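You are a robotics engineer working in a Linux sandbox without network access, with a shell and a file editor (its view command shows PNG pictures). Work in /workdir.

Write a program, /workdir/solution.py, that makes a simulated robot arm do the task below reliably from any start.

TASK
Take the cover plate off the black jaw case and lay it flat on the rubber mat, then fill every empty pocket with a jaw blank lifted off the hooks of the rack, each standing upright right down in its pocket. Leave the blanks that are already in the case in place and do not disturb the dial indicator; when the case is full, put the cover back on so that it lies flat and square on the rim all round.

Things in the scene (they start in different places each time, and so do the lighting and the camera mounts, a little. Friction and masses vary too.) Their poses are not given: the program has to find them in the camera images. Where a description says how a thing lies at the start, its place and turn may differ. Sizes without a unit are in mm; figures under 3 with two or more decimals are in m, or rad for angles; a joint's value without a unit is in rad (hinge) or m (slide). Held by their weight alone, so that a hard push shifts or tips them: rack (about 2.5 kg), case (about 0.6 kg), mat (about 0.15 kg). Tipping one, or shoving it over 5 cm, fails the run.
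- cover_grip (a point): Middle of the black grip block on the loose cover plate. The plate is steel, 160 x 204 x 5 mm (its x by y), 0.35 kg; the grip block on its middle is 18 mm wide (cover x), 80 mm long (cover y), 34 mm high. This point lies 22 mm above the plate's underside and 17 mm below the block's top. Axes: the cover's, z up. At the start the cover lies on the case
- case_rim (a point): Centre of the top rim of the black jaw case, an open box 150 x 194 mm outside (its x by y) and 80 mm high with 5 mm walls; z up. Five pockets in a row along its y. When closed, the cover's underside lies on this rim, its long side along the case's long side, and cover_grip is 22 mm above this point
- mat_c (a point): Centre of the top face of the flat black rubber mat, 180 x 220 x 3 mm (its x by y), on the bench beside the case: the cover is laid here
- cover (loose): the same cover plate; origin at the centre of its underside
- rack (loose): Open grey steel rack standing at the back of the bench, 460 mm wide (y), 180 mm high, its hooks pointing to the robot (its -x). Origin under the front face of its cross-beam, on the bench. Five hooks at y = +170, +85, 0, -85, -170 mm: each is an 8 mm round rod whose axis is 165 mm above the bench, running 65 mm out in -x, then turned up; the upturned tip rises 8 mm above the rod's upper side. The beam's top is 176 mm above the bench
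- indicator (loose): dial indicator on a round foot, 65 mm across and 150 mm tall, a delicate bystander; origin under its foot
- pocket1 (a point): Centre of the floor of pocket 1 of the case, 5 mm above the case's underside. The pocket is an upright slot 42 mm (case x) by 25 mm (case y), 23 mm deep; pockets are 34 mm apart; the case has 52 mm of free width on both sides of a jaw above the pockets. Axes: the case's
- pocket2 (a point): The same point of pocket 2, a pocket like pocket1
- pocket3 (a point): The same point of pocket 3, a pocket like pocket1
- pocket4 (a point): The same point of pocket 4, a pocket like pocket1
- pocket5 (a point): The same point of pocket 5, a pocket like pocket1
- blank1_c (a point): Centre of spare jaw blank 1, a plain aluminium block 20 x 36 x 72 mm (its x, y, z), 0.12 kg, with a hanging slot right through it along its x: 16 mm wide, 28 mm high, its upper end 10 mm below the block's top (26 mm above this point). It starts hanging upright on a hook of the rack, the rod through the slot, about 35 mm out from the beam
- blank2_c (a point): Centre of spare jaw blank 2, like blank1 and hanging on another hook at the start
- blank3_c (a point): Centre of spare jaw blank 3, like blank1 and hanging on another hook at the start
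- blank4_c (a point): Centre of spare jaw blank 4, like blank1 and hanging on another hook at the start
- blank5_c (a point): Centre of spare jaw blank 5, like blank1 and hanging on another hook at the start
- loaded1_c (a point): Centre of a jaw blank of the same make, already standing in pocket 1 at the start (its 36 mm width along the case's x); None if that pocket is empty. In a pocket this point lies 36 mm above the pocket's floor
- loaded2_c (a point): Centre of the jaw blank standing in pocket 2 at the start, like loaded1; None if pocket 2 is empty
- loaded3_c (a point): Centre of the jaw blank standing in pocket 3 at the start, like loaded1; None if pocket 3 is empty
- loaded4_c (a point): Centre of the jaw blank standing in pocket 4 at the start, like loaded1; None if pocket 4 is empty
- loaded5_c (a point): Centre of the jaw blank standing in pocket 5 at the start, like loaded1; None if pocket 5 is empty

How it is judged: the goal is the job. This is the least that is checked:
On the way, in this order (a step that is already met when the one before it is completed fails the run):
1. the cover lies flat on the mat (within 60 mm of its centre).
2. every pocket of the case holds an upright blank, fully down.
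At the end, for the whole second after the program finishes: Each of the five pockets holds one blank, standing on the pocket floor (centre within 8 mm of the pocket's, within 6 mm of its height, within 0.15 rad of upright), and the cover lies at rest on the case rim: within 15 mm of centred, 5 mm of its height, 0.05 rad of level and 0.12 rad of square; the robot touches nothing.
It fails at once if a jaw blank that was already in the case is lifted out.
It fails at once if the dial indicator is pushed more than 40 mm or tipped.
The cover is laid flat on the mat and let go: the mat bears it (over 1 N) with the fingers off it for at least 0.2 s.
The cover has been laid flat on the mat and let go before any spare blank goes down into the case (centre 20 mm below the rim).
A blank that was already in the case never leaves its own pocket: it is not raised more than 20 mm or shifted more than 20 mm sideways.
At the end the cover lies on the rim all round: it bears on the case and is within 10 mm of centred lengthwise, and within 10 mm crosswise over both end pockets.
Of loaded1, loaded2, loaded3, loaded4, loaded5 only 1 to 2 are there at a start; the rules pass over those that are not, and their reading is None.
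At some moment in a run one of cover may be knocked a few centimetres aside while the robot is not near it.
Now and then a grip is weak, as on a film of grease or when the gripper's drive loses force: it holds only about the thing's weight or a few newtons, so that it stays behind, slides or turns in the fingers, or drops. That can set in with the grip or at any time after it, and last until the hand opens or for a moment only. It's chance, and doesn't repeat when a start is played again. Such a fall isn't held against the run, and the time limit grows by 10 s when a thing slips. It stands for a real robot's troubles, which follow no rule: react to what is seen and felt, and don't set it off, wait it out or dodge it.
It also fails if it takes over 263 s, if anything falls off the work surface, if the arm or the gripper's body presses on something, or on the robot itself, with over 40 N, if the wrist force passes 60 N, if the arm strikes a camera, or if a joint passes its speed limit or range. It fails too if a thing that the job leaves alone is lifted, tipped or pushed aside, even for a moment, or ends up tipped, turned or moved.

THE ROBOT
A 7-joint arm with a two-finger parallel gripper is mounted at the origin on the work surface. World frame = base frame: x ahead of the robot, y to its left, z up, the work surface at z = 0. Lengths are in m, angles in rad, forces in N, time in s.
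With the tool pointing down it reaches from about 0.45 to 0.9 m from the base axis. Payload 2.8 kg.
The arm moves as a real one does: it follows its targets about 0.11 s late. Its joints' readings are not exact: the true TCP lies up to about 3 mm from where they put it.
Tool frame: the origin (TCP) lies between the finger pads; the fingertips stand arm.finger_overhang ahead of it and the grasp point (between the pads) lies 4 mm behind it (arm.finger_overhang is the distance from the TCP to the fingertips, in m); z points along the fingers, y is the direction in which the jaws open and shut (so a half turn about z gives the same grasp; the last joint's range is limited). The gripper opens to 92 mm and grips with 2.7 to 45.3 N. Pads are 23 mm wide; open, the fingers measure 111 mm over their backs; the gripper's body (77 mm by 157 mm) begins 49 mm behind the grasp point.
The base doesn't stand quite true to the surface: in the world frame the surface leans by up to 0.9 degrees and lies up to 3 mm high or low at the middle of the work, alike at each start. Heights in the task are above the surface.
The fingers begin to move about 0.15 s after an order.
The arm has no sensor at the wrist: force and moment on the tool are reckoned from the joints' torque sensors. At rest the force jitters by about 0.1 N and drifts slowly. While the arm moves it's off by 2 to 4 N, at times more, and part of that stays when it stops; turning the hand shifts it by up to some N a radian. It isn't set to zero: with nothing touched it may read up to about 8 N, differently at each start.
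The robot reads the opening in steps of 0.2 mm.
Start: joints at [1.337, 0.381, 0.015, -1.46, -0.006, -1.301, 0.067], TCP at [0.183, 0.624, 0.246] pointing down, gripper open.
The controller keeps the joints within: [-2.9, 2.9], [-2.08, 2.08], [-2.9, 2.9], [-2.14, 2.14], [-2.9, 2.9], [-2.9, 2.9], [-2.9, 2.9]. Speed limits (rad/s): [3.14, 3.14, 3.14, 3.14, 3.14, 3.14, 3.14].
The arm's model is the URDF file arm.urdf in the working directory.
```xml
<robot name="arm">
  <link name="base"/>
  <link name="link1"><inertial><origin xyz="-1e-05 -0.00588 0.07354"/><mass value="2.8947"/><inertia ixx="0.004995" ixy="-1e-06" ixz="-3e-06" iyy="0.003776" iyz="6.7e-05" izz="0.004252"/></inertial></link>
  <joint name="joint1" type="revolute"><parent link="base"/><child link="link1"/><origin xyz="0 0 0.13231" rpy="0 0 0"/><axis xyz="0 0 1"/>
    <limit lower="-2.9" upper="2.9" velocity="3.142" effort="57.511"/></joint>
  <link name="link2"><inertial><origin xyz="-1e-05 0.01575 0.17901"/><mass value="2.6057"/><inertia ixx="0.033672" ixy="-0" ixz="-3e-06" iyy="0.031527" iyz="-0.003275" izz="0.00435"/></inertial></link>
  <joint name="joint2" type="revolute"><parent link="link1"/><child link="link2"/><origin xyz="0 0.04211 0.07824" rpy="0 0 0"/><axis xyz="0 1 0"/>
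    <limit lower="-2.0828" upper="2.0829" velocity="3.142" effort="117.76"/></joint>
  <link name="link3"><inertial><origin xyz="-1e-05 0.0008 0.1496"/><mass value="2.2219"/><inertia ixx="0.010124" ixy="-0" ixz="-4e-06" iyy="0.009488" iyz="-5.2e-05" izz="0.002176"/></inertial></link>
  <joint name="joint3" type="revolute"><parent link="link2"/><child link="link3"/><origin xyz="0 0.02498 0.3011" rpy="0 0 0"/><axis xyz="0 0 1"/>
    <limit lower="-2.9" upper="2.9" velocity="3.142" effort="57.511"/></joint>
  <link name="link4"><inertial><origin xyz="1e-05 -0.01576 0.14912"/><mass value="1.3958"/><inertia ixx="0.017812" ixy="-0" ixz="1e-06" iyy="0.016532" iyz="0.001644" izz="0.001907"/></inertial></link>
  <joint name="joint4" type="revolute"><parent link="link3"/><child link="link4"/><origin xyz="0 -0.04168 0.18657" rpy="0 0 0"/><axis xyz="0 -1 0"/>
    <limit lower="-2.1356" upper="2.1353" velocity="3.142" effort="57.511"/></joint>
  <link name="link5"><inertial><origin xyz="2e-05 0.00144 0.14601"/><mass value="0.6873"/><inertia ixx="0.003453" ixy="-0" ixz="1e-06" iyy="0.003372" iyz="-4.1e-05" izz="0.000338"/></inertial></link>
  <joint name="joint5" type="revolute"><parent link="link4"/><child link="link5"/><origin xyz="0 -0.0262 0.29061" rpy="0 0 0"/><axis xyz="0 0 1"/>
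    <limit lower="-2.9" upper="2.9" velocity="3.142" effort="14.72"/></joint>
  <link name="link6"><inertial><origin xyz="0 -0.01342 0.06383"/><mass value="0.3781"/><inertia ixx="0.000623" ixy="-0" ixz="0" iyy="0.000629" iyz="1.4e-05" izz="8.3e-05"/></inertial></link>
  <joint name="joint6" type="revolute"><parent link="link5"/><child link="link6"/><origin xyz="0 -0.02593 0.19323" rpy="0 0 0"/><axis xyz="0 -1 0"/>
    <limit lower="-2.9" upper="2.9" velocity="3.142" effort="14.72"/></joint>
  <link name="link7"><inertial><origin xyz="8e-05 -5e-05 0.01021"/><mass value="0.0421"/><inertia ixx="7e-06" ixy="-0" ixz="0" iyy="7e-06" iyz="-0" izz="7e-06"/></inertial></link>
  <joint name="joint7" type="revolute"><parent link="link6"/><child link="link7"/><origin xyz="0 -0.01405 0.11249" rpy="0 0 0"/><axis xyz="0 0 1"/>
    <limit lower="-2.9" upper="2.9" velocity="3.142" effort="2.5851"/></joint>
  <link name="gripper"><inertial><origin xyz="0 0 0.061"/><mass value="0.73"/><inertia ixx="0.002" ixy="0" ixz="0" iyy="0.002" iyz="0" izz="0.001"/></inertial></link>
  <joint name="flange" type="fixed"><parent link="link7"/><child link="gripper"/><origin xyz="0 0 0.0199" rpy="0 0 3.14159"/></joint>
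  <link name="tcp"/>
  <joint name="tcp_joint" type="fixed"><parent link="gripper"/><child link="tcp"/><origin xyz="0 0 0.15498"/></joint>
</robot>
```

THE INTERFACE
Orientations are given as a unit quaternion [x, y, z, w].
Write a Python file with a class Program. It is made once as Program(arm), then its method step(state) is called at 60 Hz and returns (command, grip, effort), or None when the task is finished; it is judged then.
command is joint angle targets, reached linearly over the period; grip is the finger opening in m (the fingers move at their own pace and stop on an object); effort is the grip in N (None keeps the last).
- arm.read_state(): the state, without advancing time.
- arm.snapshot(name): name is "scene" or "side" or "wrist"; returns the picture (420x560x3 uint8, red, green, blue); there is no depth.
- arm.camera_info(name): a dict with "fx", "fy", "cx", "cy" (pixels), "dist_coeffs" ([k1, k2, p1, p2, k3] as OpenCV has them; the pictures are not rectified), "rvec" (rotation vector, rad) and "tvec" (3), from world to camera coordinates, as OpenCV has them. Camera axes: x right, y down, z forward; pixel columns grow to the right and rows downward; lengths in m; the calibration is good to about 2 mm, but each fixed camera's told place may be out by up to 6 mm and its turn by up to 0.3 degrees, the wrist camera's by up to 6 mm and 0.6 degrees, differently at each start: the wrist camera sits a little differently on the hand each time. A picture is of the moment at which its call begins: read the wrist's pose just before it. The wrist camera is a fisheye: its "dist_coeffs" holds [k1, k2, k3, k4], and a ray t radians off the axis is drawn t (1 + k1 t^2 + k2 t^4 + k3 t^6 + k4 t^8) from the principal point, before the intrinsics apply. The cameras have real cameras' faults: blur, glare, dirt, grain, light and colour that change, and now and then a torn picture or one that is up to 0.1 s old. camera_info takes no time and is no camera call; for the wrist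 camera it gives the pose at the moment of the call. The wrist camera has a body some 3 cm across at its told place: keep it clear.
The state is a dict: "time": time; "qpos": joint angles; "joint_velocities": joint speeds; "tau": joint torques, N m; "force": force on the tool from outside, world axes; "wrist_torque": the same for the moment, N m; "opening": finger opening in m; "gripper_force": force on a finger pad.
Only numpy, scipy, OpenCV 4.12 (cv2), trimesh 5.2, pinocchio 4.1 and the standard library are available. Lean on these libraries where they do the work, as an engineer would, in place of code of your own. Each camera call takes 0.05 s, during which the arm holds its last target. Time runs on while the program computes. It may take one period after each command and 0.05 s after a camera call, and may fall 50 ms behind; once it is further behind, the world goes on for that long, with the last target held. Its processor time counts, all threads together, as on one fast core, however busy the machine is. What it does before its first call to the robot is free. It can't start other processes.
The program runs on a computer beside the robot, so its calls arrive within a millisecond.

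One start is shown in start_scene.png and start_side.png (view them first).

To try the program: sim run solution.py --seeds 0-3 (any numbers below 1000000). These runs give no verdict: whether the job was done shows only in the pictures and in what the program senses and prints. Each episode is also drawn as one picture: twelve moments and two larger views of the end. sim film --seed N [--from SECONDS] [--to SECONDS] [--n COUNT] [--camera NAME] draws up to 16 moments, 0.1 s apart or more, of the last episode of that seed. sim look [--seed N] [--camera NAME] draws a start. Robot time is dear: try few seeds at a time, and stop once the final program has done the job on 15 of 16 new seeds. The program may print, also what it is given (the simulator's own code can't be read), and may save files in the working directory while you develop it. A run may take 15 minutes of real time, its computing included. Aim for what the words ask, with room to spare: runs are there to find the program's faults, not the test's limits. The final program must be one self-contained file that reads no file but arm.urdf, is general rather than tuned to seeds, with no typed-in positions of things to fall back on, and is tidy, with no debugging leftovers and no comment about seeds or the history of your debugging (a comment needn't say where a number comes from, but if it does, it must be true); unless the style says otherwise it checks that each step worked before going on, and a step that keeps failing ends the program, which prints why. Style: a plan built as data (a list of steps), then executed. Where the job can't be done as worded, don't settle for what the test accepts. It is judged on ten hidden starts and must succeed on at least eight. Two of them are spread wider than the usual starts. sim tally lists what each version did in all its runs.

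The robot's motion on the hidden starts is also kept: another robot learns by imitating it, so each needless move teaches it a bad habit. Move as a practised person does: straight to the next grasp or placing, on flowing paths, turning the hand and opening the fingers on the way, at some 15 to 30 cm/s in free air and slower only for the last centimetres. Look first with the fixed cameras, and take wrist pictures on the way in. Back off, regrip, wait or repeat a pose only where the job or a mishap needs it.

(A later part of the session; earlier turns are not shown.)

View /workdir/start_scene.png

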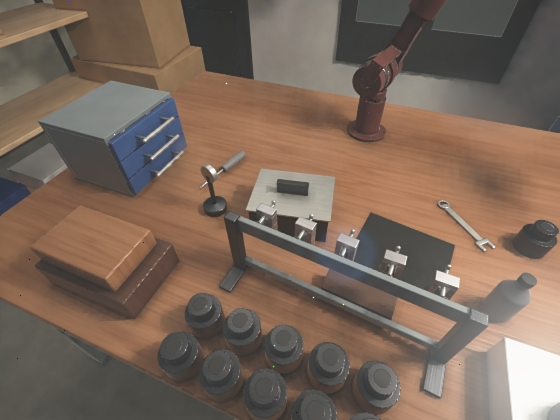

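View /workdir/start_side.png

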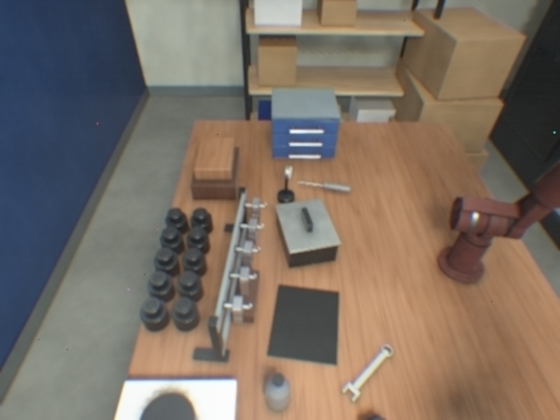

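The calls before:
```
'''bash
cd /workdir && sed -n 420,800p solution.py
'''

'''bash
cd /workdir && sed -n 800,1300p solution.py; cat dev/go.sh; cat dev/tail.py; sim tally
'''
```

```text
        inward = frame.world.inverse()
        for sign, lineage in ((1, frame.lineage()), (-1, camera.lineage())):
            for member in lineage:
                matrix[:, member.slot] += sign * (inward * member.world).action
        return matrix

    def fit(self, view, frame, prior, shape=None):
        """The twist that lays a frame's edges on the picture's, or None if too few are in view."""
        shape = shape or frame.shape
        ignore = frame if frame in view.camera.lineage() else None
        clear = ~self.hidden(view, apply(frame.world, shape.points), ignore)
        if clear.sum() < 10:
            return None
        relative = view.camera.world.actInv(frame.world)
        return EdgeMatch(view, relative, shape.points[clear], shape.tangents[clear], prior).best_fit()

    def observe(self, view, frame, least=0.3):
        """Fit a frame in a view and, if the fit is good, correct the whole state. Gives its quality."""
        matrix = self.sensitivity(frame, view.camera)
        cross = self.covariance @ matrix.T
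        prior = matrix @ cross + self.MODEL_ERROR
        fit = self.fit(view, frame, prior)
        if fit is None:
            return 0.0
        if fit.quality >= least:
            gain = cross @ np.linalg.inv(prior)
            posterior = np.linalg.inv(np.linalg.inv(prior) + fit.information)
            self.covariance -= gain @ (prior - posterior) @ gain.T
            self.covariance = (self.covariance + self.covariance.T) / 2
            correction = gain @ fit.twist
            for member in self.frames:
                member.local = member.local * pin.exp6(correction[member.slot])
        return fit.quality


# ---------------------------------------------------------------------------------------------
# Moving
# ---------------------------------------------------------------------------------------------

class Mishap(Exception):
    """A step did not work; the message says why."""


class Robot:
    """The arm and its gripper. Motions are generators that yield once per control period."""

    SMOOTHING = 25
    TURN_RATE, SWIVEL_RATE = 1.75, 0.7
    JOINT_RANGE = np.array([2.9, 2.08, 2.9, 2.14, 2.9, 2.9, 2.9])
    JOINT_MARGIN, JOINT_STEP = 0.03, 2.7 * DT
    NEAR_REACH = 0.41
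    EFFORT = 40.0
    BUMP_FORCE = 22.0

    def __init__(self, arm):
        self.model = pin.buildModelFromUrdf("arm.urdf")
        self.data = self.model.createData()
        self.tcp = self.model.getFrameId("tcp")
        self.window = np.hanning(self.SMOOTHING + 2)[1:-1]
        self.window /= self.window.sum()
        self.forces = deque(maxlen=90)
        self.sense(arm.read_state())
        self.joints = np.array(self.state["qpos"])
        self.swivel = self.joints[2]
        self.opening = self.state["opening"]
        self.held_width = None
        self.halt(self.joints)

    def sense(self, state):
        self.state = state
        self.forces.append(np.array(state["force"]))

    def forward(self, joints):
        pin.framesForwardKinematics(self.model, self.data, np.asarray(joints))
        return self.data.oMf[self.tcp].copy()

    def jacobian(self, joints):
        return pin.computeFrameJacobian(self.model, self.data, np.asarray(joints), self.tcp, pin.LOCAL)

    def inverse(self, goal, swivel, joints, rounds):
        """Joints for a tool pose, with joint 3 (the elbow's swivel) at the given angle."""
        for _ in range(rounds):
            error = np.append(pin.log6(self.forward(joints).actInv(goal)).vector, swivel - joints[2])
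            matrix = np.vstack([self.jacobian(joints), np.eye(7)[2]])
            change = np.linalg.solve(matrix.T @ matrix + 1e-5 * np.eye(7), matrix.T @ error)
            joints = joints + change / max(1, np.abs(change).max() / 0.4)
        return joints

    def room(self, goals):
        """The joints' margin at some tool poses, and the least swivel of the elbow that gives enough."""
        solutions, best = [self.joints] * len(goals), (-np.inf, self.swivel)
        for swivel in np.arange(self.swivel, -1.35, -0.15):
            rounds = 14 if swivel == self.swivel else 3
            solutions = [self.inverse(goal, swivel, q, rounds) for goal, q in zip(goals, solutions)]
            best = max(best, ((self.JOINT_RANGE - np.abs(solutions)).min(), swivel))
            if best[0] > self.JOINT_MARGIN:
                break
        return best

    def reaches(self, goal):
        return self.room([goal])[0] > self.JOINT_MARGIN

    def make_room(self, goals):
        self.swivel = self.room(goals)[1]

    @property
    def tool(self):
        return self.forward(self.state["qpos"])

    @property
    def aim(self):
        """The tool pose of the set point, which runs ahead of the tool."""
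        return pose(*self.point[:6]) * DOWN

    @property
    def grip_is_weak(self):
        return self.state["gripper_force"] < self.EFFORT / 3

    @staticmethod
    def coordinates(goal):
        return np.r_[goal.translation, pin.rpy.matrixToRpy((goal * DOWN).rotation)]

    def halt(self, joints):
        """Cut the motion short at these joint angles."""
        self.point = np.append(self.coordinates(self.forward(joints)), joints[2])
        self.trail = deque([self.point.copy()] * self.SMOOTHING, self.SMOOTHING)

    def command(self):
        self.point[6] += np.clip(self.swivel - self.point[6], -self.SWIVEL_RATE * DT, self.SWIVEL_RATE * DT)
        self.trail.append(self.point.copy())
        smooth = self.window @ np.array(self.trail)
        change = self.inverse(pose(*smooth[:6]) * DOWN, smooth[6], self.joints, 2) - self.joints
        change /= max(1, np.abs(change).max() / self.JOINT_STEP)
        self.joints = np.clip(self.joints + change, 0.015 - self.JOINT_RANGE, self.JOINT_RANGE - 0.015)
        return self.joints, self.opening, self.EFFORT

    def tick(self):
        yield
        if self.held_width and self.state["opening"] < self.held_width - 0.005:
            self.held_width = None
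            self.halt(self.joints)
            raise Mishap("the thing slipped out of the fingers")
        push = np.linalg.norm(self.forces - np.median(self.forces, axis=0), axis=1)[-4:]
        if push[-1] > max(self.BUMP_FORCE, push[0] + 3):
            self.halt(self.state["qpos"])
            yield from itertools.repeat(None, round(0.3 / DT))
            raise Mishap("the hand bumped into something")

    def wait(self, seconds):
        for _ in range(round(seconds / DT)):
            yield from self.tick()

    def travel(self, goal, speed):
        """Run the set point straight to a tool pose, bending only to stay within reach."""
        start, end = self.point[:6].copy(), self.coordinates(goal)
        seconds = max(np.linalg.norm(end[:3] - start[:3]) / speed,
                      np.linalg.norm(end[3:] - start[3:]) / self.TURN_RATE)
        nearest = min(self.NEAR_REACH, np.linalg.norm(start[:2]), np.linalg.norm(end[:2]))
        for share in np.linspace(0, 1, int(seconds / DT) + 2)[1:]:
            self.point[:6] = start + share * (end - start)
            self.point[:2] *= max(1, nearest / np.linalg.norm(self.point[:2]))
            yield from self.tick()

    def shift(self, offset):
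        """Move the set point aside at once; the smoothing blends the correction in."""
        self.point[:3] += offset

    def press(self, legs, force):
        """Follow (pose, speed) legs downwards until the tool is pushed back. Tells if it was."""
        free = np.median(self.forces, axis=0)[2]
        motions = [self.travel(*leg) for leg in legs] + [self.wait(0.45)]
        for _ in itertools.chain(*motions):
            speed = np.linalg.norm(self.jacobian(self.joints)[:3] @ self.state["joint_velocities"])
            if (self.forces[-1][2] + self.forces[-2][2]) / 2 - free > force + 30 * speed:
                self.halt(self.state["qpos"])
                return True
            yield
        return False

    def close(self, width):
        """Close the fingers on a thing of this width."""
        self.opening = 0.0
        for _ in range(round(1.0 / DT)):
            yield from self.tick()
            if self.state["gripper_force"] > 5 and self.state["opening"] < width + 0.002:
                break
        if abs(self.state["opening"] - width) > 0.003:
            raise Mishap(f"the fingers closed to {self.state['opening'] / MM:.0f} mm, not {width / MM:.0f}")
        self.held_width = width

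    def open(self, opening):
        """Open the fingers, and wait until they are clear of what they held."""
        clear = min(opening - 0.002, self.state["opening"] + 0.006)
        self.held_width, self.opening = None, opening
        for _ in range(round(1.0 / DT)):
            if self.state["opening"] > clear:
                break
            yield


# ---------------------------------------------------------------------------------------------
# The job
# ---------------------------------------------------------------------------------------------

FAST, BRISK, SLOW, TOUCH = 0.28, 0.17, 0.055, 0.018
CLEAR_OF_HOOKS_Z, LOOKOUT_Z = 0.140, 0.210
COVER_OPENING, HOOK_OPENING, POCKET_OPENING = 0.055, 0.062, 0.050
ATTEMPTS, REGRIPS = 5, 3
SLIP = 0.004
BLANK_SEEN, COVER_SEEN = 0.35, 0.55

ON_BENCH = spread(5, 5, 0.3, 0.002, 0.002, 0.03)
DRIFT = spread(1, 1, 0.3, 0.002, 0.002, 0.005)
ON_HOOK = spread(5, 1.5, 0.3, 0.003, 0.003, 0.05)
IN_POCKET = spread(1.5, 1.2, 0.3, 0.01, 0.01, 0.04)
SET_DOWN = spread(2, 2, 1.5, 0.01, 0.01, 0.01)

# How much a blank top's outline and its lightness count, by camera, towards a pocket being full.
Cue = namedtuple("Cue", "outline even_outline lightness")
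POCKET_CUES = {"scene": Cue(5, 0.4, 1), "side": Cue(2, 0.26, 2), "wrist": Cue(0, 0, 3)}
CERTAIN = 20

Step = namedtuple("Step", "purpose action arguments", defaults=[()])


class Program:
    def __init__(self, arm):
        self.arm = arm
        self.scene = scene = Scene()
        self.bench, self.hand = scene.add(), scene.add()
        self.cameras = {name: scene.add() for name in ("scene", "side", "wrist")}
        self.cover, self.case = scene.add(COVER), scene.add(CASE)
        self.rack, self.mat = scene.add(RACK), scene.add(MAT)
        self.spares = [scene.add(BLANK) for _ in HOOK_Y]
        self.pockets = [scene.add(BLANK) for _ in POCKET_Y]
        self.fullness = np.zeros(len(POCKET_Y))
        self.place_on_mat, self.mat_is_clear = pose(z=MAT_Z), True
        self.held = None
        self.robot = Robot(arm)
        self.job = self.execute([
            Step("find the things", self.survey),
            Step("lay the cover on the mat", self.move_cover, (self.mat,)),
            Step("look into the case", self.inspect_case),
            Step("put the cover back on the case", self.move_cover, (self.case,)),
        ])

    def step(self, state):
        self.robot.sense(state)
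        if next(self.job, "finished") == "finished":
            return None
        return self.robot.command()

    def execute(self, plan):
        """Run the steps in turn. A step may give further steps, which come next."""
        while plan:
            step = plan.pop(0)
            for attempt in range(ATTEMPTS):
                try:
                    if attempt:
                        yield from self.recover()
                    plan[:0] = (yield from step.action(*step.arguments, retry=attempt > 0)) or []
                    break
                except Mishap as mishap:
                    self.report(f"trying to {step.purpose}, {mishap}")
            else:
                self.report(f"giving up: could not {step.purpose} in {ATTEMPTS} attempts")
                return
        self.report("done: the case is full and closed")

    def report(self, message):
        print(f"{self.robot.state['time']:.1f} s: {message}")

    def recover(self):
        """Let go of all but a blank that is still held, and rise clear."""
        robot = self.robot
        if self.held is self.cover and robot.held_width:
            yield from self.set_down(raised(robot.aim, 0.019 - robot.point[2]))
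            robot.held_width = None
        if not robot.held_width:
            if self.held:
                self.write_off(self.held)
            self.held = None
            yield from robot.open(max(robot.opening, POCKET_OPENING))
        height = CLEAR_OF_HOOKS_Z if self.held else LOOKOUT_Z
        yield from robot.travel(raised(robot.aim, max(0, height - robot.point[2])), BRISK)
        yield from robot.wait(0.4)

    def write_off(self, frame):
        """Note that a held thing is gone; a blank lost while still on its rod hangs there yet."""
        frame.present = False
        x, y, z = self.rack.world.actInv(self.robot.tool * frame.local).translation
        if frame in self.spares and x > HOOK_END_X - 0.025 and z > RIM_Z:
            hanging = pose(max(x, HOOK_END_X + 0.018), HOOK_Y[self.spares.index(frame)], HANGING_Z)
            self.scene.place(frame, self.rack, hanging, 2 * ON_HOOK)

    # -- looking --------------------------------------------------------------------------------

    def look(self, name="wrist"):
        """Take a picture. The hand's pose in it is the less sure the faster it moves."""
        state, info = self.arm.read_state(), self.arm.camera_info(name)
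        picture = self.arm.snapshot(name)
        scene, camera, tool = self.scene, self.cameras[name], self.robot.forward(state["qpos"])
        smear = 0.04 * self.robot.jacobian(state["qpos"]) @ state["joint_velocities"]
        scene.place(self.hand, None, tool * pin.exp6(-smear / 2),
                    spread(0.3, 0.3, 0.3, 0.001, 0.001, 0.001) + np.outer(smear, smear))
        self.hand.shape = hand_shape(state["opening"])
        if not camera.present and name == "wrist":
            scene.place(camera, self.hand, tool.actInv(told_pose(info)), spread(3, 3, 3, *[0.005] * 3))
        elif not camera.present:
            scene.place(camera, None, told_pose(info), spread(3, 3, 3, *[0.003] * 3))
        elif name != "wrist":
            scene.loosen(camera, spread(1.5, 1.5, 1.5, *[0.001] * 3))
        return View(name, picture, info, camera)

    def refresh(self, view, frame):
        """Update a thing's pose, trusting the new picture more than the old ones. Tells if it is seen."""
        self.scene.loosen(frame, DRIFT)
        return self.scene.observe(view, frame) >= 0.3

    def survey(self, retry):
        """Find the cover, the mat and the rack with the fixed cameras, and the wrist camera's mount."""
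        scene = self.scene
        scene.place(self.bench, None, pose(x=0.55), spread(0, 0, 3, 0.01, 0.01, 0))
        views = [self.look("scene"), self.look("side")]
        things = {"cover": (self.cover, COVER_LOOK, RIM_Z), "mat": (self.mat, MAT_LOOK, 0),
                  "rack": (self.rack, RACK_LOOK, 0)}
        for name, (frame, look, height) in things.items():
            score, found = scene.search(views, look, self.bench.world * pose(z=height), 0.33, 0.7, self.hand)
            if score < 1.7:
                raise Mishap(f"the {name} is not to be seen")
            scene.place(frame, self.bench, self.bench.world.actInv(found), ON_BENCH)
        for spare, y in zip(self.spares, HOOK_Y):
            scene.place(spare, self.rack, pose(HANGING_X, y, HANGING_Z), ON_HOOK)
        for view in views:
            for frame in (self.cover, self.mat, self.rack):
                scene.observe(view, frame)
        for spare in self.spares:
            scene.observe(views[0], spare)
            scene.loosen(spare, spread(2, 1.5, 0, 0, 0, 0.04))
        scene.loosen(self.bench, spread(0, 0, 2, 0.005, 0.005, 0))
        scene.loosen(self.rack, ON_BENCH)
        scene.place(self.case, self.bench, self.cover.local * pose(z=-RIM_Z), ON_BENCH)
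        if scene.observe(self.look(), self.hand) < 0.3:
            raise Mishap("the fingers are not to be seen in the wrist picture")
        self.choose_place_on_mat(views)
        goals = [self.cover_spot(self.mat) * COVER_GRASP]
        goals += [self.pocket_spot(pocket) * BLANK_GRASP for pocket in (0, -1)]
        self.robot.make_room(goals)
        yield

    def clutter_about_mat(self, views):
        """Points, in the mat's axes, where all views show neither bare mat nor bare bench."""
        x, y = np.meshgrid(*[np.arange(-63, 64) * 0.003] * 2)
        points = np.column_stack([x.ravel(), y.ravel(), np.full(x.size, 0.006)])
        grid = apply(self.mat.world, points)
        off_mat = (np.abs(x) > 0.099) | (np.abs(y) > 0.119)
        on_mat = (np.abs(x) < 0.085) & (np.abs(y) < 0.105)
        seen, bare = np.zeros(x.shape, bool), np.zeros(x.shape, bool)
        for view in views:
            pixels, _, inside = view.project(apply(view.camera.world.inverse(), grid))
            log = np.log(view.sample(pixels.reshape(*x.shape, 2)) + 10)
            light, red = log.mean(2), log[..., 0] - log[..., 2]
            thin = cv2.morphologyEx(light, cv2.MORPH_TOPHAT, np.ones((13, 13))) > 0.3
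            not_wood = (red < 0.6 * np.median(red[off_mat])) | (light < np.median(light[off_mat]) - 0.6)
            thing = (on_mat & thin) | (off_mat & not_wood)
            hidden = (~inside | self.scene.hidden(view, grid)).reshape(x.shape)
            clear = cv2.dilate(hidden.astype(np.uint8), np.ones((9, 9))) == 0
            seen |= clear
            bare |= clear & (cv2.dilate(thing.astype(np.uint8), np.ones((3, 3))) == 0)
        return points[(seen & ~bare).ravel()]

    def choose_place_on_mat(self, views):
        """Put the cover's place as near the mat's middle as will keep it off any tool lying there."""
        clutter = self.clutter_about_mat(views)
        shifts, turns = np.arange(-9, 10) * 0.006, np.arange(-10, 5) * 0.15
        places = [place for place in itertools.product(shifts, shifts, turns) if np.hypot(*place[:2]) < 0.053]
        places.sort(key=lambda place: np.hypot(*place[:2]) + 0.07 * abs(place[2]))
        for margin, (x, y, turn) in itertools.product((0.005, 0.002), places):
            place = pose(x, y, MAT_Z, yaw=turn)
            if (np.abs(apply(place.inverse(), clutter)[:, :2]) < COVER_HALF_SIZE + margin).all(1).sum() > 2:
                continue
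```

```text
                continue
            spot = self.mat.world * place
            by_case = np.abs(apply(self.case.world.actInv(spot), COVER.points)[:, :2]) < [0.085, 0.107]
            in_rack = apply(self.rack.world.actInv(spot), COVER.points)
            by_rack = (in_rack[:, 0] > -0.055) & (np.abs(in_rack[:, 1]) < 0.245)
            if by_case.all(1).any() or by_rack.any() or self.hook_gap(spot * COVER_GRASP) < 0.008:
                continue
            if self.robot.reaches(spot * COVER_GRASP):
                self.place_on_mat = place
                return
        self.mat_is_clear = False
        self.report("the mat has no clear place for the cover, which may not lie quite flat there")

    # -- holding --------------------------------------------------------------------------------

    def grip(self, frame, width):
        """Close on a thing; the fingers centre it and square it up. Gives the picture taken then."""
        yield from self.robot.wait(0.2)
        yield from self.robot.close(width)
        self.held = frame
        error = self.robot.tool.actInv(frame.world * self.grasp)
        x, _, z = error.translation
        local = pose(x, 0, z, pitch=pin.rpy.matrixToRpy(error.rotation)[1]) * self.grasp.inverse()
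        self.scene.place(frame, self.hand, local, self.in_hand(3, 0.3, 0.8, 0.004, 0.008, 0.006))
        view = self.look()
        self.scene.observe(view, frame)
        return view

    @property
    def grasp(self):
        return COVER_GRASP if self.held is self.cover else BLANK_GRASP

    def in_hand(self, *sigmas):
        """The covariance of the held thing's pose, from deviations about the grasp in tool axes."""
        return self.grasp.action @ spread(*sigmas) @ self.grasp.action.T

    def check_hold(self, view):
        """See how the held thing sits in the fingers. Gives how far it has slipped down them."""
        scene, frame = self.scene, self.held
        firm = self.in_hand(0.5, 0.3, 0.5, 0.004, 0.005, 0.004)
        same = scene.fit(view, frame, firm)
        moved = scene.fit(view, frame, self.in_hand(2, 0.3, 9, 0.004, 0.1, 0.004))
        slip = 0.0
        if same and moved and moved.quality > max(0.3, same.quality + 0.08):
            # Only a shift across the line of sight is seen well enough to count.
            after = frame.local * pin.exp6(moved.twist)
            shift = (after * self.grasp).translation - (frame.local * self.grasp).translation
            sight = view.camera.local.translation
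            slip = np.linalg.norm(np.cross(shift, sight)) / np.linalg.norm(sight[:2])
            if slip > SLIP / 2 or np.linalg.norm(moved.twist[3:]) > 0.06:
                scene.place(frame, self.hand, after, 4 * firm)
        scene.observe(view, frame)
        return slip

    def hold_is_good(self):
        return self.check_hold(self.look()) < SLIP and not self.robot.grip_is_weak

    def tool_for(self, spot):
        """The tool pose that brings the held thing to a pose."""
        return spot * self.held.local.inverse()

    def let_go(self, opening, parent, spot, covariance):
        """Open the fingers, expecting the held thing to stay at a spot."""
        frame, self.held = self.held, None
        self.scene.place(frame, parent, parent.world.actInv(spot), covariance)
        yield from self.robot.open(opening)

    def hook_gap(self, tool):
        """The gap from the gripper's body or its camera to the nearest hook, seen from above."""
        tips = np.array([[HOOK_END_X + 0.004, y, 0.17] for y in HOOK_Y])
        tips = apply(tool.actInv(self.rack.world), tips)[:, :2]
        outside = np.abs(tips) - BODY_HALF_SIZE
        to_body = np.linalg.norm(np.maximum(outside, 0), axis=1) + np.minimum(outside.max(1), 0)
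        to_camera = np.linalg.norm(tips - self.cameras["wrist"].local.translation[:2], axis=1) - 0.025
        return min(to_body.min(), to_camera.min()) - 0.004

    # -- the cover ------------------------------------------------------------------------------

    def cover_spot(self, support):
        return support.world * (pose(z=RIM_Z) if support is self.case else self.place_on_mat)

    def find_cover(self, views, planes, reach, turn=0.7):
        """Search for the cover on some planes, and fit it where it is found best. Tells if it is found."""
        scene = self.scene
        score, found = max((scene.search(views, COVER_LOOK, plane, reach, turn, self.hand)
                            for plane in planes), key=lambda result: result[0])
        if score < 1.9:
            return False
        scene.place(self.cover, self.bench, self.bench.world.actInv(found), spread(4, 4, 2, 0.03, 0.03, 0.03))
        for view in views:
            scene.observe(view, self.cover)
        return True

    def find_lost_cover(self):
        """Search for the cover lying flat anywhere, or leaning on any side of the case."""
        views = [self.look(name) for name in self.cameras]
        middle = self.bench.world * pose(x=-0.08, yaw=-0.6)
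        planes = [middle * pose(z=height) for height in (MAT_Z, RIM_Z)]
        if self.find_cover(views, planes, 0.33, QUARTER) and self.scene.observe(views[-1], self.cover) >= COVER_SEEN:
            return
        planes = [self.cover.world] if self.cover.present else []
        for side, tilt in itertools.product((-1, 1), np.arange(0.15, 0.85, 0.1)):
            planes.append(self.case.world * pose(y=side * 0.097, z=RIM_Z, roll=-side * tilt))
            planes.append(self.case.world * pose(x=side * 0.075, z=RIM_Z, pitch=side * tilt))
        if not self.find_cover(views, planes, 0.1):
            raise Mishap("the cover is not to be seen")

    def track_cover(self, view):
        """Update the cover from a wrist picture, searching around if it is not where it was."""
        self.scene.loosen(self.cover, spread(4, 4, 0.5, 0.002, 0.002, 0.02))
        if self.scene.observe(view, self.cover, COVER_SEEN) < COVER_SEEN:
            if not self.find_cover([view], [self.cover.world], 0.12):
                raise Mishap("the cover is not where it was")

    def reach_for_cover(self):
        """Come down over the cover's grip block, looking on the way in."""
        robot = self.robot
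        for _ in range(3):
            grasp = self.cover.world * COVER_GRASP
            robot.make_room([grasp])
            above = grasp * pose(z=-0.08)
            above = raised(above, max(0, CLEAR_OF_HOOKS_Z - above.translation[2]))
            if robot.point[2] < CLEAR_OF_HOOKS_Z and distance(robot.aim, above) > 0.1:
                yield from robot.travel(raised(robot.aim, CLEAR_OF_HOOKS_Z - robot.point[2]), FAST)
            robot.opening = COVER_OPENING
            yield from robot.travel(above, FAST)
            yield from robot.travel(grasp * pose(z=-0.036), BRISK)
            view = self.look()
            self.track_cover(view)
            self.scene.observe(view, self.hand)
            if distance(grasp, self.cover.world * COVER_GRASP) < 0.012:
                break
        yield from robot.travel(self.cover.world * COVER_GRASP * pose(z=-0.012), BRISK)

    def carry_cover(self, support):
        """Lift the held cover clear of the case and bring it over the support."""
        robot = self.robot
        height = self.cover_spot(self.case).translation[2] + 0.035
        yield from robot.travel(raised(robot.aim, max(0.03, height - self.cover.world.translation[2])), BRISK)
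        spot = self.cover_spot(support)
        yield from robot.travel(self.tool_for(raised(spot, height - spot.translation[2])), FAST)

    def set_down(self, goal):
        """Lower the held cover until it is borne."""
        yield from self.robot.press([(raised(goal, 0.004), SLOW), (raised(goal, -0.003), TOUCH)], 6.5)

    def cover_lies_on(self, support):
        error = self.cover_spot(support).actInv(self.cover.world)
        roll, pitch, yaw = np.abs(pin.rpy.matrixToRpy(error.rotation))
        off_centre, off_square = (0.005, 0.04) if support is self.case else (0.008, 0.1)
        high, tilted = (0.004, 0.03) if support is self.case or self.mat_is_clear else (0.008, 0.09)
        return (np.abs(error.translation[:2]).max() < off_centre and yaw < off_square
                and abs(error.translation[2]) < high and max(roll, pitch) < tilted)

    def move_cover(self, support, retry):
        """Take the cover from wherever it lies, and lay it on the mat or the case."""
        robot = self.robot
        if retry:
            self.find_lost_cover()
            if self.cover_lies_on(support):
                return
        elif support is self.case:
            self.find_cover([self.look("scene"), self.look("side")], [self.cover_spot(self.mat)], 0.18)

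        yield from self.reach_for_cover()
        for _ in range(REGRIPS):
            lay = self.cover.world
            yield from robot.travel(lay * COVER_GRASP, 2 * SLOW)
            yield from self.grip(self.cover, HANDLE_WIDTH)
            carrying = self.carry_cover(support)
            yield from itertools.islice(carrying, round(0.37 / DT))
            if self.hold_is_good():
                break
            self.report("the grip on the cover is weak, gripping again")
            robot.halt(robot.joints)
            yield from robot.press([(lay * COVER_GRASP, SLOW)], 6.5)
            yield from self.let_go(COVER_OPENING, self.bench, lay, SET_DOWN)
            self.track_cover(self.look())
        else:
            raise Mishap("the cover does not come along")
        yield from carrying

        yield from robot.travel(raised(self.tool_for(self.cover_spot(support)), 0.015), BRISK)
        self.check_hold(self.look())
        yield from self.set_down(self.tool_for(self.cover_spot(support)))
        yield from self.let_go(COVER_OPENING, self.bench, self.cover_spot(support), SET_DOWN)
        self.track_cover(self.look())
        if not self.cover_lies_on(support):
            raise Mishap("the cover does not lie flat and square")
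        if support is self.case:
            yield from robot.travel(raised(robot.aim, 0.06), BRISK)
            yield from robot.wait(0.5)

    # -- the pockets ----------------------------------------------------------------------------

    @staticmethod
    def seat(pocket):
        """The pose, in the case, of a blank that stands in a pocket."""
        return pose(y=POCKET_Y[pocket], z=FLOOR_Z + BLANK_HALF_HEIGHT, yaw=QUARTER)

    def pocket_spot(self, pocket):
        """The pose in which to insert a blank: leaning a little if the hand would graze a hook."""
        upright = self.case.world * self.seat(pocket)
        lean = np.clip((0.008 - self.hook_gap(upright * BLANK_GRASP)) / 0.1, 0, 0.13)
        pivot = pose(z=POCKET_DEPTH / 2 - BLANK_HALF_HEIGHT)
        return upright * pivot * pose(roll=-lean) * pivot.inverse()

    def lightness(self, view, centre, half_x, half_y):
        """The log brightness of a level patch in the case, or None if it is hidden."""
        corners = np.array(list(itertools.product((-half_x, 0, half_x), (-half_y, half_y), [0])))
        points = apply(self.case.world, centre + corners)
        pixels, _, inside = view.project(apply(view.camera.world.inverse(), points))
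        clear = inside & ~self.scene.hidden(view, points)
        if clear.sum() < 4:
            return None
        return float(np.log(np.median(view.sample(pixels[clear][None]).mean(2)) + 10))

    def note_pocket(self, pocket, evidence):
        self.fullness[pocket] += evidence
        self.pockets[pocket].present = self.fullness[pocket] > 0

    def weigh_pockets(self, view):
        """Add what a view tells of each pocket: a blank's top is outlined, and lighter than the nest."""
        cue = POCKET_CUES[view.name]
        for frame in self.pockets:
            frame.present = False
        nest = [self.lightness(view, (x, y, FLOOR_Z + POCKET_DEPTH + MM), 0.005, 0.01)
                for x in (-0.036, 0.036) for y in POCKET_Y]
        nest = [value for value in nest if value is not None]
        evidence = np.zeros(len(POCKET_Y))
        for pocket, frame in enumerate(self.pockets):
            top = self.lightness(view, (0, POCKET_Y[pocket], FLOOR_Z + 2 * BLANK_HALF_HEIGHT), 0.011, 0.004)
            if top is not None and nest:
                evidence[pocket] += cue.lightness * np.clip(top - np.median(nest), -0.4, 0.4)
            fit = self.scene.fit(view, frame, IN_POCKET, BLANK_TOP) if cue.outline else None
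            if fit:
                evidence[pocket] += cue.outline * (fit.quality - cue.even_outline)
        for pocket, amount in enumerate(evidence):
            self.note_pocket(pocket, amount)

    def inspect_case(self, retry):
        """Find the open case with the fixed cameras, and see which pockets hold a blank."""
        scene = self.scene
        views = [self.look("scene"), self.look("side")]
        scene.loosen(self.case, ON_BENCH)
        if max([scene.observe(view, self.case) for view in views]) < 0.3:
            raise Mishap("the open case is not to be seen")
        for pocket, frame in enumerate(self.pockets):
            scene.place(frame, self.case, self.seat(pocket), IN_POCKET)
        for view in views:
            self.weigh_pockets(view)
        scene.loosen(self.case, spread(2.5, 2.5, 0, 0, 0, 0.01))
        return (yield from self.plan_filling(retry))

    def plan_filling(self, retry):
        """Give a step for each empty pocket, and then this check again."""
        steps = [Step(f"fill pocket {pocket + 1}", self.fill_pocket, (pocket,))
                 for pocket in np.flatnonzero(self.fullness <= 0)]
        yield from ()
        if steps:
            return steps + [Step("check that the case is full", self.plan_filling)]
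        if self.held:
            raise Mishap("a blank is left over in the hand")

    def fill_pocket(self, pocket, retry):
        if retry and not self.held:
            # A dropped blank may have landed in a pocket.
            self.fullness[self.fullness < 0] = -1
            for name in ("scene", "wrist"):
                self.weigh_pockets(self.look(name))
        if self.fullness[pocket] > 0:
            return
        if not self.held:
            yield from self.take_blank(pocket)
        yield from self.stand_blank(pocket)

    # -- the blanks -----------------------------------------------------------------------------

    def hanging(self):
        return [spare for spare in self.spares if spare.present and spare.parent is self.rack]

    def reach_for_blank(self, spare):
        """Come in over the hook's tip, looking on the way."""
        robot = self.robot
        if robot.point[2] < CLEAR_OF_HOOKS_Z:
            yield from robot.travel(raised(robot.aim, CLEAR_OF_HOOKS_Z - robot.point[2]), FAST)
        robot.opening = HOOK_OPENING
        yield from robot.travel(spare.world * BLANK_GRASP * pose(x=-0.05, z=-0.042), FAST)
        yield from robot.travel(spare.world * BLANK_GRASP * pose(x=-0.014, z=-0.013), 0.14)
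        yield from robot.travel(spare.world * BLANK_GRASP * pose(x=-0.003, z=-0.003), SLOW)
        for _ in range(3):
            self.scene.loosen(self.rack, DRIFT)
            if self.scene.observe(self.look(), spare, BLANK_SEEN) >= BLANK_SEEN:
                return
            self.scene.loosen(spare, spread(6, 3, 0, 0, 0, 0.03))
            yield from robot.wait(0.2)
        spare.present = False
        raise Mishap("no blank hangs on the hook")

    def take_blank(self, pocket):
        """Lift the spare blank nearest to a pocket off its hook."""
        robot = self.robot
        if not self.hanging():
            raise Mishap("no spare blank is left on the rack")
        spare = min(self.hanging(), key=lambda frame: distance(frame.world, self.pocket_spot(pocket)))
        yield from self.reach_for_blank(spare)

        # Lift the slot clear of the upturned tip, and make sure of it before drawing the blank off.
        outwards = -self.rack.world.rotation[:, 0]
        for _ in range(REGRIPS):
            hung = spare.world
            yield from robot.travel(hung * BLANK_GRASP, SLOW)
            spare.present = False  # Unless the fingers find it, it is not tried again.
            view = yield from self.grip(spare, BLANK_WIDTH)
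            for neighbour in self.hanging():
                self.scene.observe(view, neighbour, BLANK_SEEN)
            to_go = self.rack.world.actInv(spare.world).translation[0] - HOOK_END_X + 0.029
            lifted = raised(robot.aim, 0.015)
            yield from robot.travel(lifted, 0.07)
            yield from robot.travel(pose(*0.010 * outwards) * lifted, 0.035)
            if self.hold_is_good():
                break
            self.report("the grip on the blank is weak, gripping again")
            robot.halt(robot.joints)
            yield from robot.press([(hung * BLANK_GRASP, SLOW)], 5)
            yield from self.let_go(HOOK_OPENING, self.rack, hung, ON_HOOK)
            self.scene.observe(self.look(), spare)
        else:
            raise Mishap("the blank does not come along")
        yield from robot.travel(pose(*to_go * outwards) * lifted, BRISK)

    def stand_blank(self, pocket):
        """Carry the held blank to a pocket and stand it on the floor."""
        robot = self.robot

        def over(height):
            return raised(self.tool_for(self.pocket_spot(pocket)), height)

        yield from robot.travel(over(0.108), FAST)
        yield from robot.travel(over(POCKET_DEPTH + 0.018), BRISK)
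        before = over(0)
        view = self.look()
        self.check_hold(view)
        if not self.refresh(view, self.case):
            raise Mishap("the case is not to be seen")
        self.weigh_pockets(view)
        robot.shift(over(0).translation - before.translation)
        yield from robot.press([(over(0.005), SLOW), (over(-0.002), TOUCH)], 5)

        view = self.look()
        self.check_hold(view)
        self.refresh(view, self.case)
        error = self.pocket_spot(pocket).actInv(self.held.world).translation
        if abs(error[2] - 2 * BLANK_HALF_HEIGHT) < 0.008:
            self.note_pocket(pocket, CERTAIN)
            raise Mishap("the pocket already holds a blank")
        if error[2] > POCKET_DEPTH / 2 or np.abs(error[:2]).max() > 0.006:
            raise Mishap(f"the blank stopped {error[2] / MM:.0f} mm above the pocket's floor")
        blank = self.held
        yield from self.let_go(POCKET_OPENING, self.case, self.case.world * self.seat(pocket), IN_POCKET)
        stands = error[2] < 0.004 or self.scene.observe(self.look(), blank) >= BLANK_SEEN
        blank.present = False
        if not stands:
            raise Mishap("the blank has not settled in its pocket")
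        self.note_pocket(pocket, CERTAIN)
#!/bin/bash
cd /workdir; cat solution.py dev/tail.py > dev/logged.py; dev/run.sh dev/logged.py $1 r | grep -v -e TAG -e 'printed:' -e drawn


import pickle as _pk, time as _tm, traceback as _tb
_P=Program
def _v6(T): return np.round(np.r_[T.translation*1e3,np.degrees(pin.rpy.matrixToRpy(T.rotation))],1)
class Program(_P):
    def __init__(s,arm):
        s.L=[];s.pics=[];s.fits=[];s.notes=[]
        super().__init__(arm)
        sc=s.scene;s.names={id(f):n for n,f in dict(bench=s.bench,hand=s.hand,cover=s.cover,case=s.case,rack=s.rack,mat=s.mat,**s.cameras).items()}
        for i in range(5): s.names[id(s.spares[i])]='spare%d'%i;s.names[id(s.pockets[i])]='pocket%d'%i
        fit=sc.fit;search=sc.search
        def f2(view,frame,prior,shape=None):
            snap=[(s.names[id(f)],s.names[id(f.parent)] if f.parent else None,f.local.homogeneous,f.present) for f in sc.frames]
            r=fit(view,frame,prior,shape)
            if shape: return r
            s.fits.append(dict(pic=view.index,name=s.names[id(frame)],prior=prior,snap=snap,res=None if r is None else tuple(r)));return r
        def s2(*a,**k):
            r=search(*a,**k);s.notes.append((s.robot.state['time'],'search',r[0],_v6(r[1])));return r
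        sc.fit=f2;sc.search=s2
    def look(s,name='wrist'):
        import sys
        a=s.arm;rec={}
        class W:
            def read_state(_): rec['st']=a.read_state();return rec['st']
            def camera_info(_,n): rec['info']=a.camera_info(n);return rec['info']
            def snapshot(_,n): rec['img']=a.snapshot(n);return rec['img']
        s.arm=W();v=super().look(name);s.arm=a
        v.index=len(s.pics);rec['cam']=name;rec['name']=sys._getframe(1).f_code.co_name;s.pics.append(rec);return v
    def weigh_pockets(s,v):
        b=s.fullness.copy();super().weigh_pockets(v);s.notes.append((s.robot.state['time'],'pockets',v.name,np.round(s.fullness-b,2).tolist()))
    def step(s,st):
        try: r=super().step(st)
        except Exception: print(_tb.format_exc());r=None
        if r is None:
            tag='%d'%(_tm.time()*1e6);_pk.dump(dict(log=s.L,pics=s.pics,fits=s.fits,notes=s.notes),open('data/cap_%s.pkl'%tag,'wb'));print('TAG',tag);return None
        R=s.robot;s.L.append(dict(st=st,p=R.window@np.array(R.trail),q=r[0],grip=r[1],T=R.tool.homogeneous,held=R.held_width))
        return r
version 1, dev/cap0.py: 2 runs, on seeds 0-1; peak wrist force 0 N, highest fall 0 mm, largest shift of a thing to be left alone 0 mm
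version 2, dev/cap0.py: 22 runs, on seeds 2-23; peak wrist force 0 N, highest fall 0 mm, largest shift of a thing to be left alone 0 mm
version 3, dev/exp1.py: 3 runs, on seeds 13-15; peak wrist force 9 N, highest fall 6 mm, largest shift of a thing to be left alone 0 mm
version 4, dev/logged.py: 4 runs, on seeds 0-3; peak wrist force 31 N, highest fall 0 mm, largest shift of a thing to be left alone 23 mm
version 5, dev/logged.py: 8 runs, on seeds 1-8; peak wrist force 34 N, highest fall 3 mm, largest shift of a thing to be left alone 46 mm
version 6, dev/logged.py: 8 runs, on seeds 5,9-15; peak wrist force 13 N, highest fall 2 mm, largest shift of a thing to be left alone 46 mm
version 7, dev/logged.py: 8 runs, on seeds 5,14,16-21; peak wrist force 35 N, highest fall 3 mm, largest shift of a thing to be left alone 8 mm
The program as it stands hasn't run.
```

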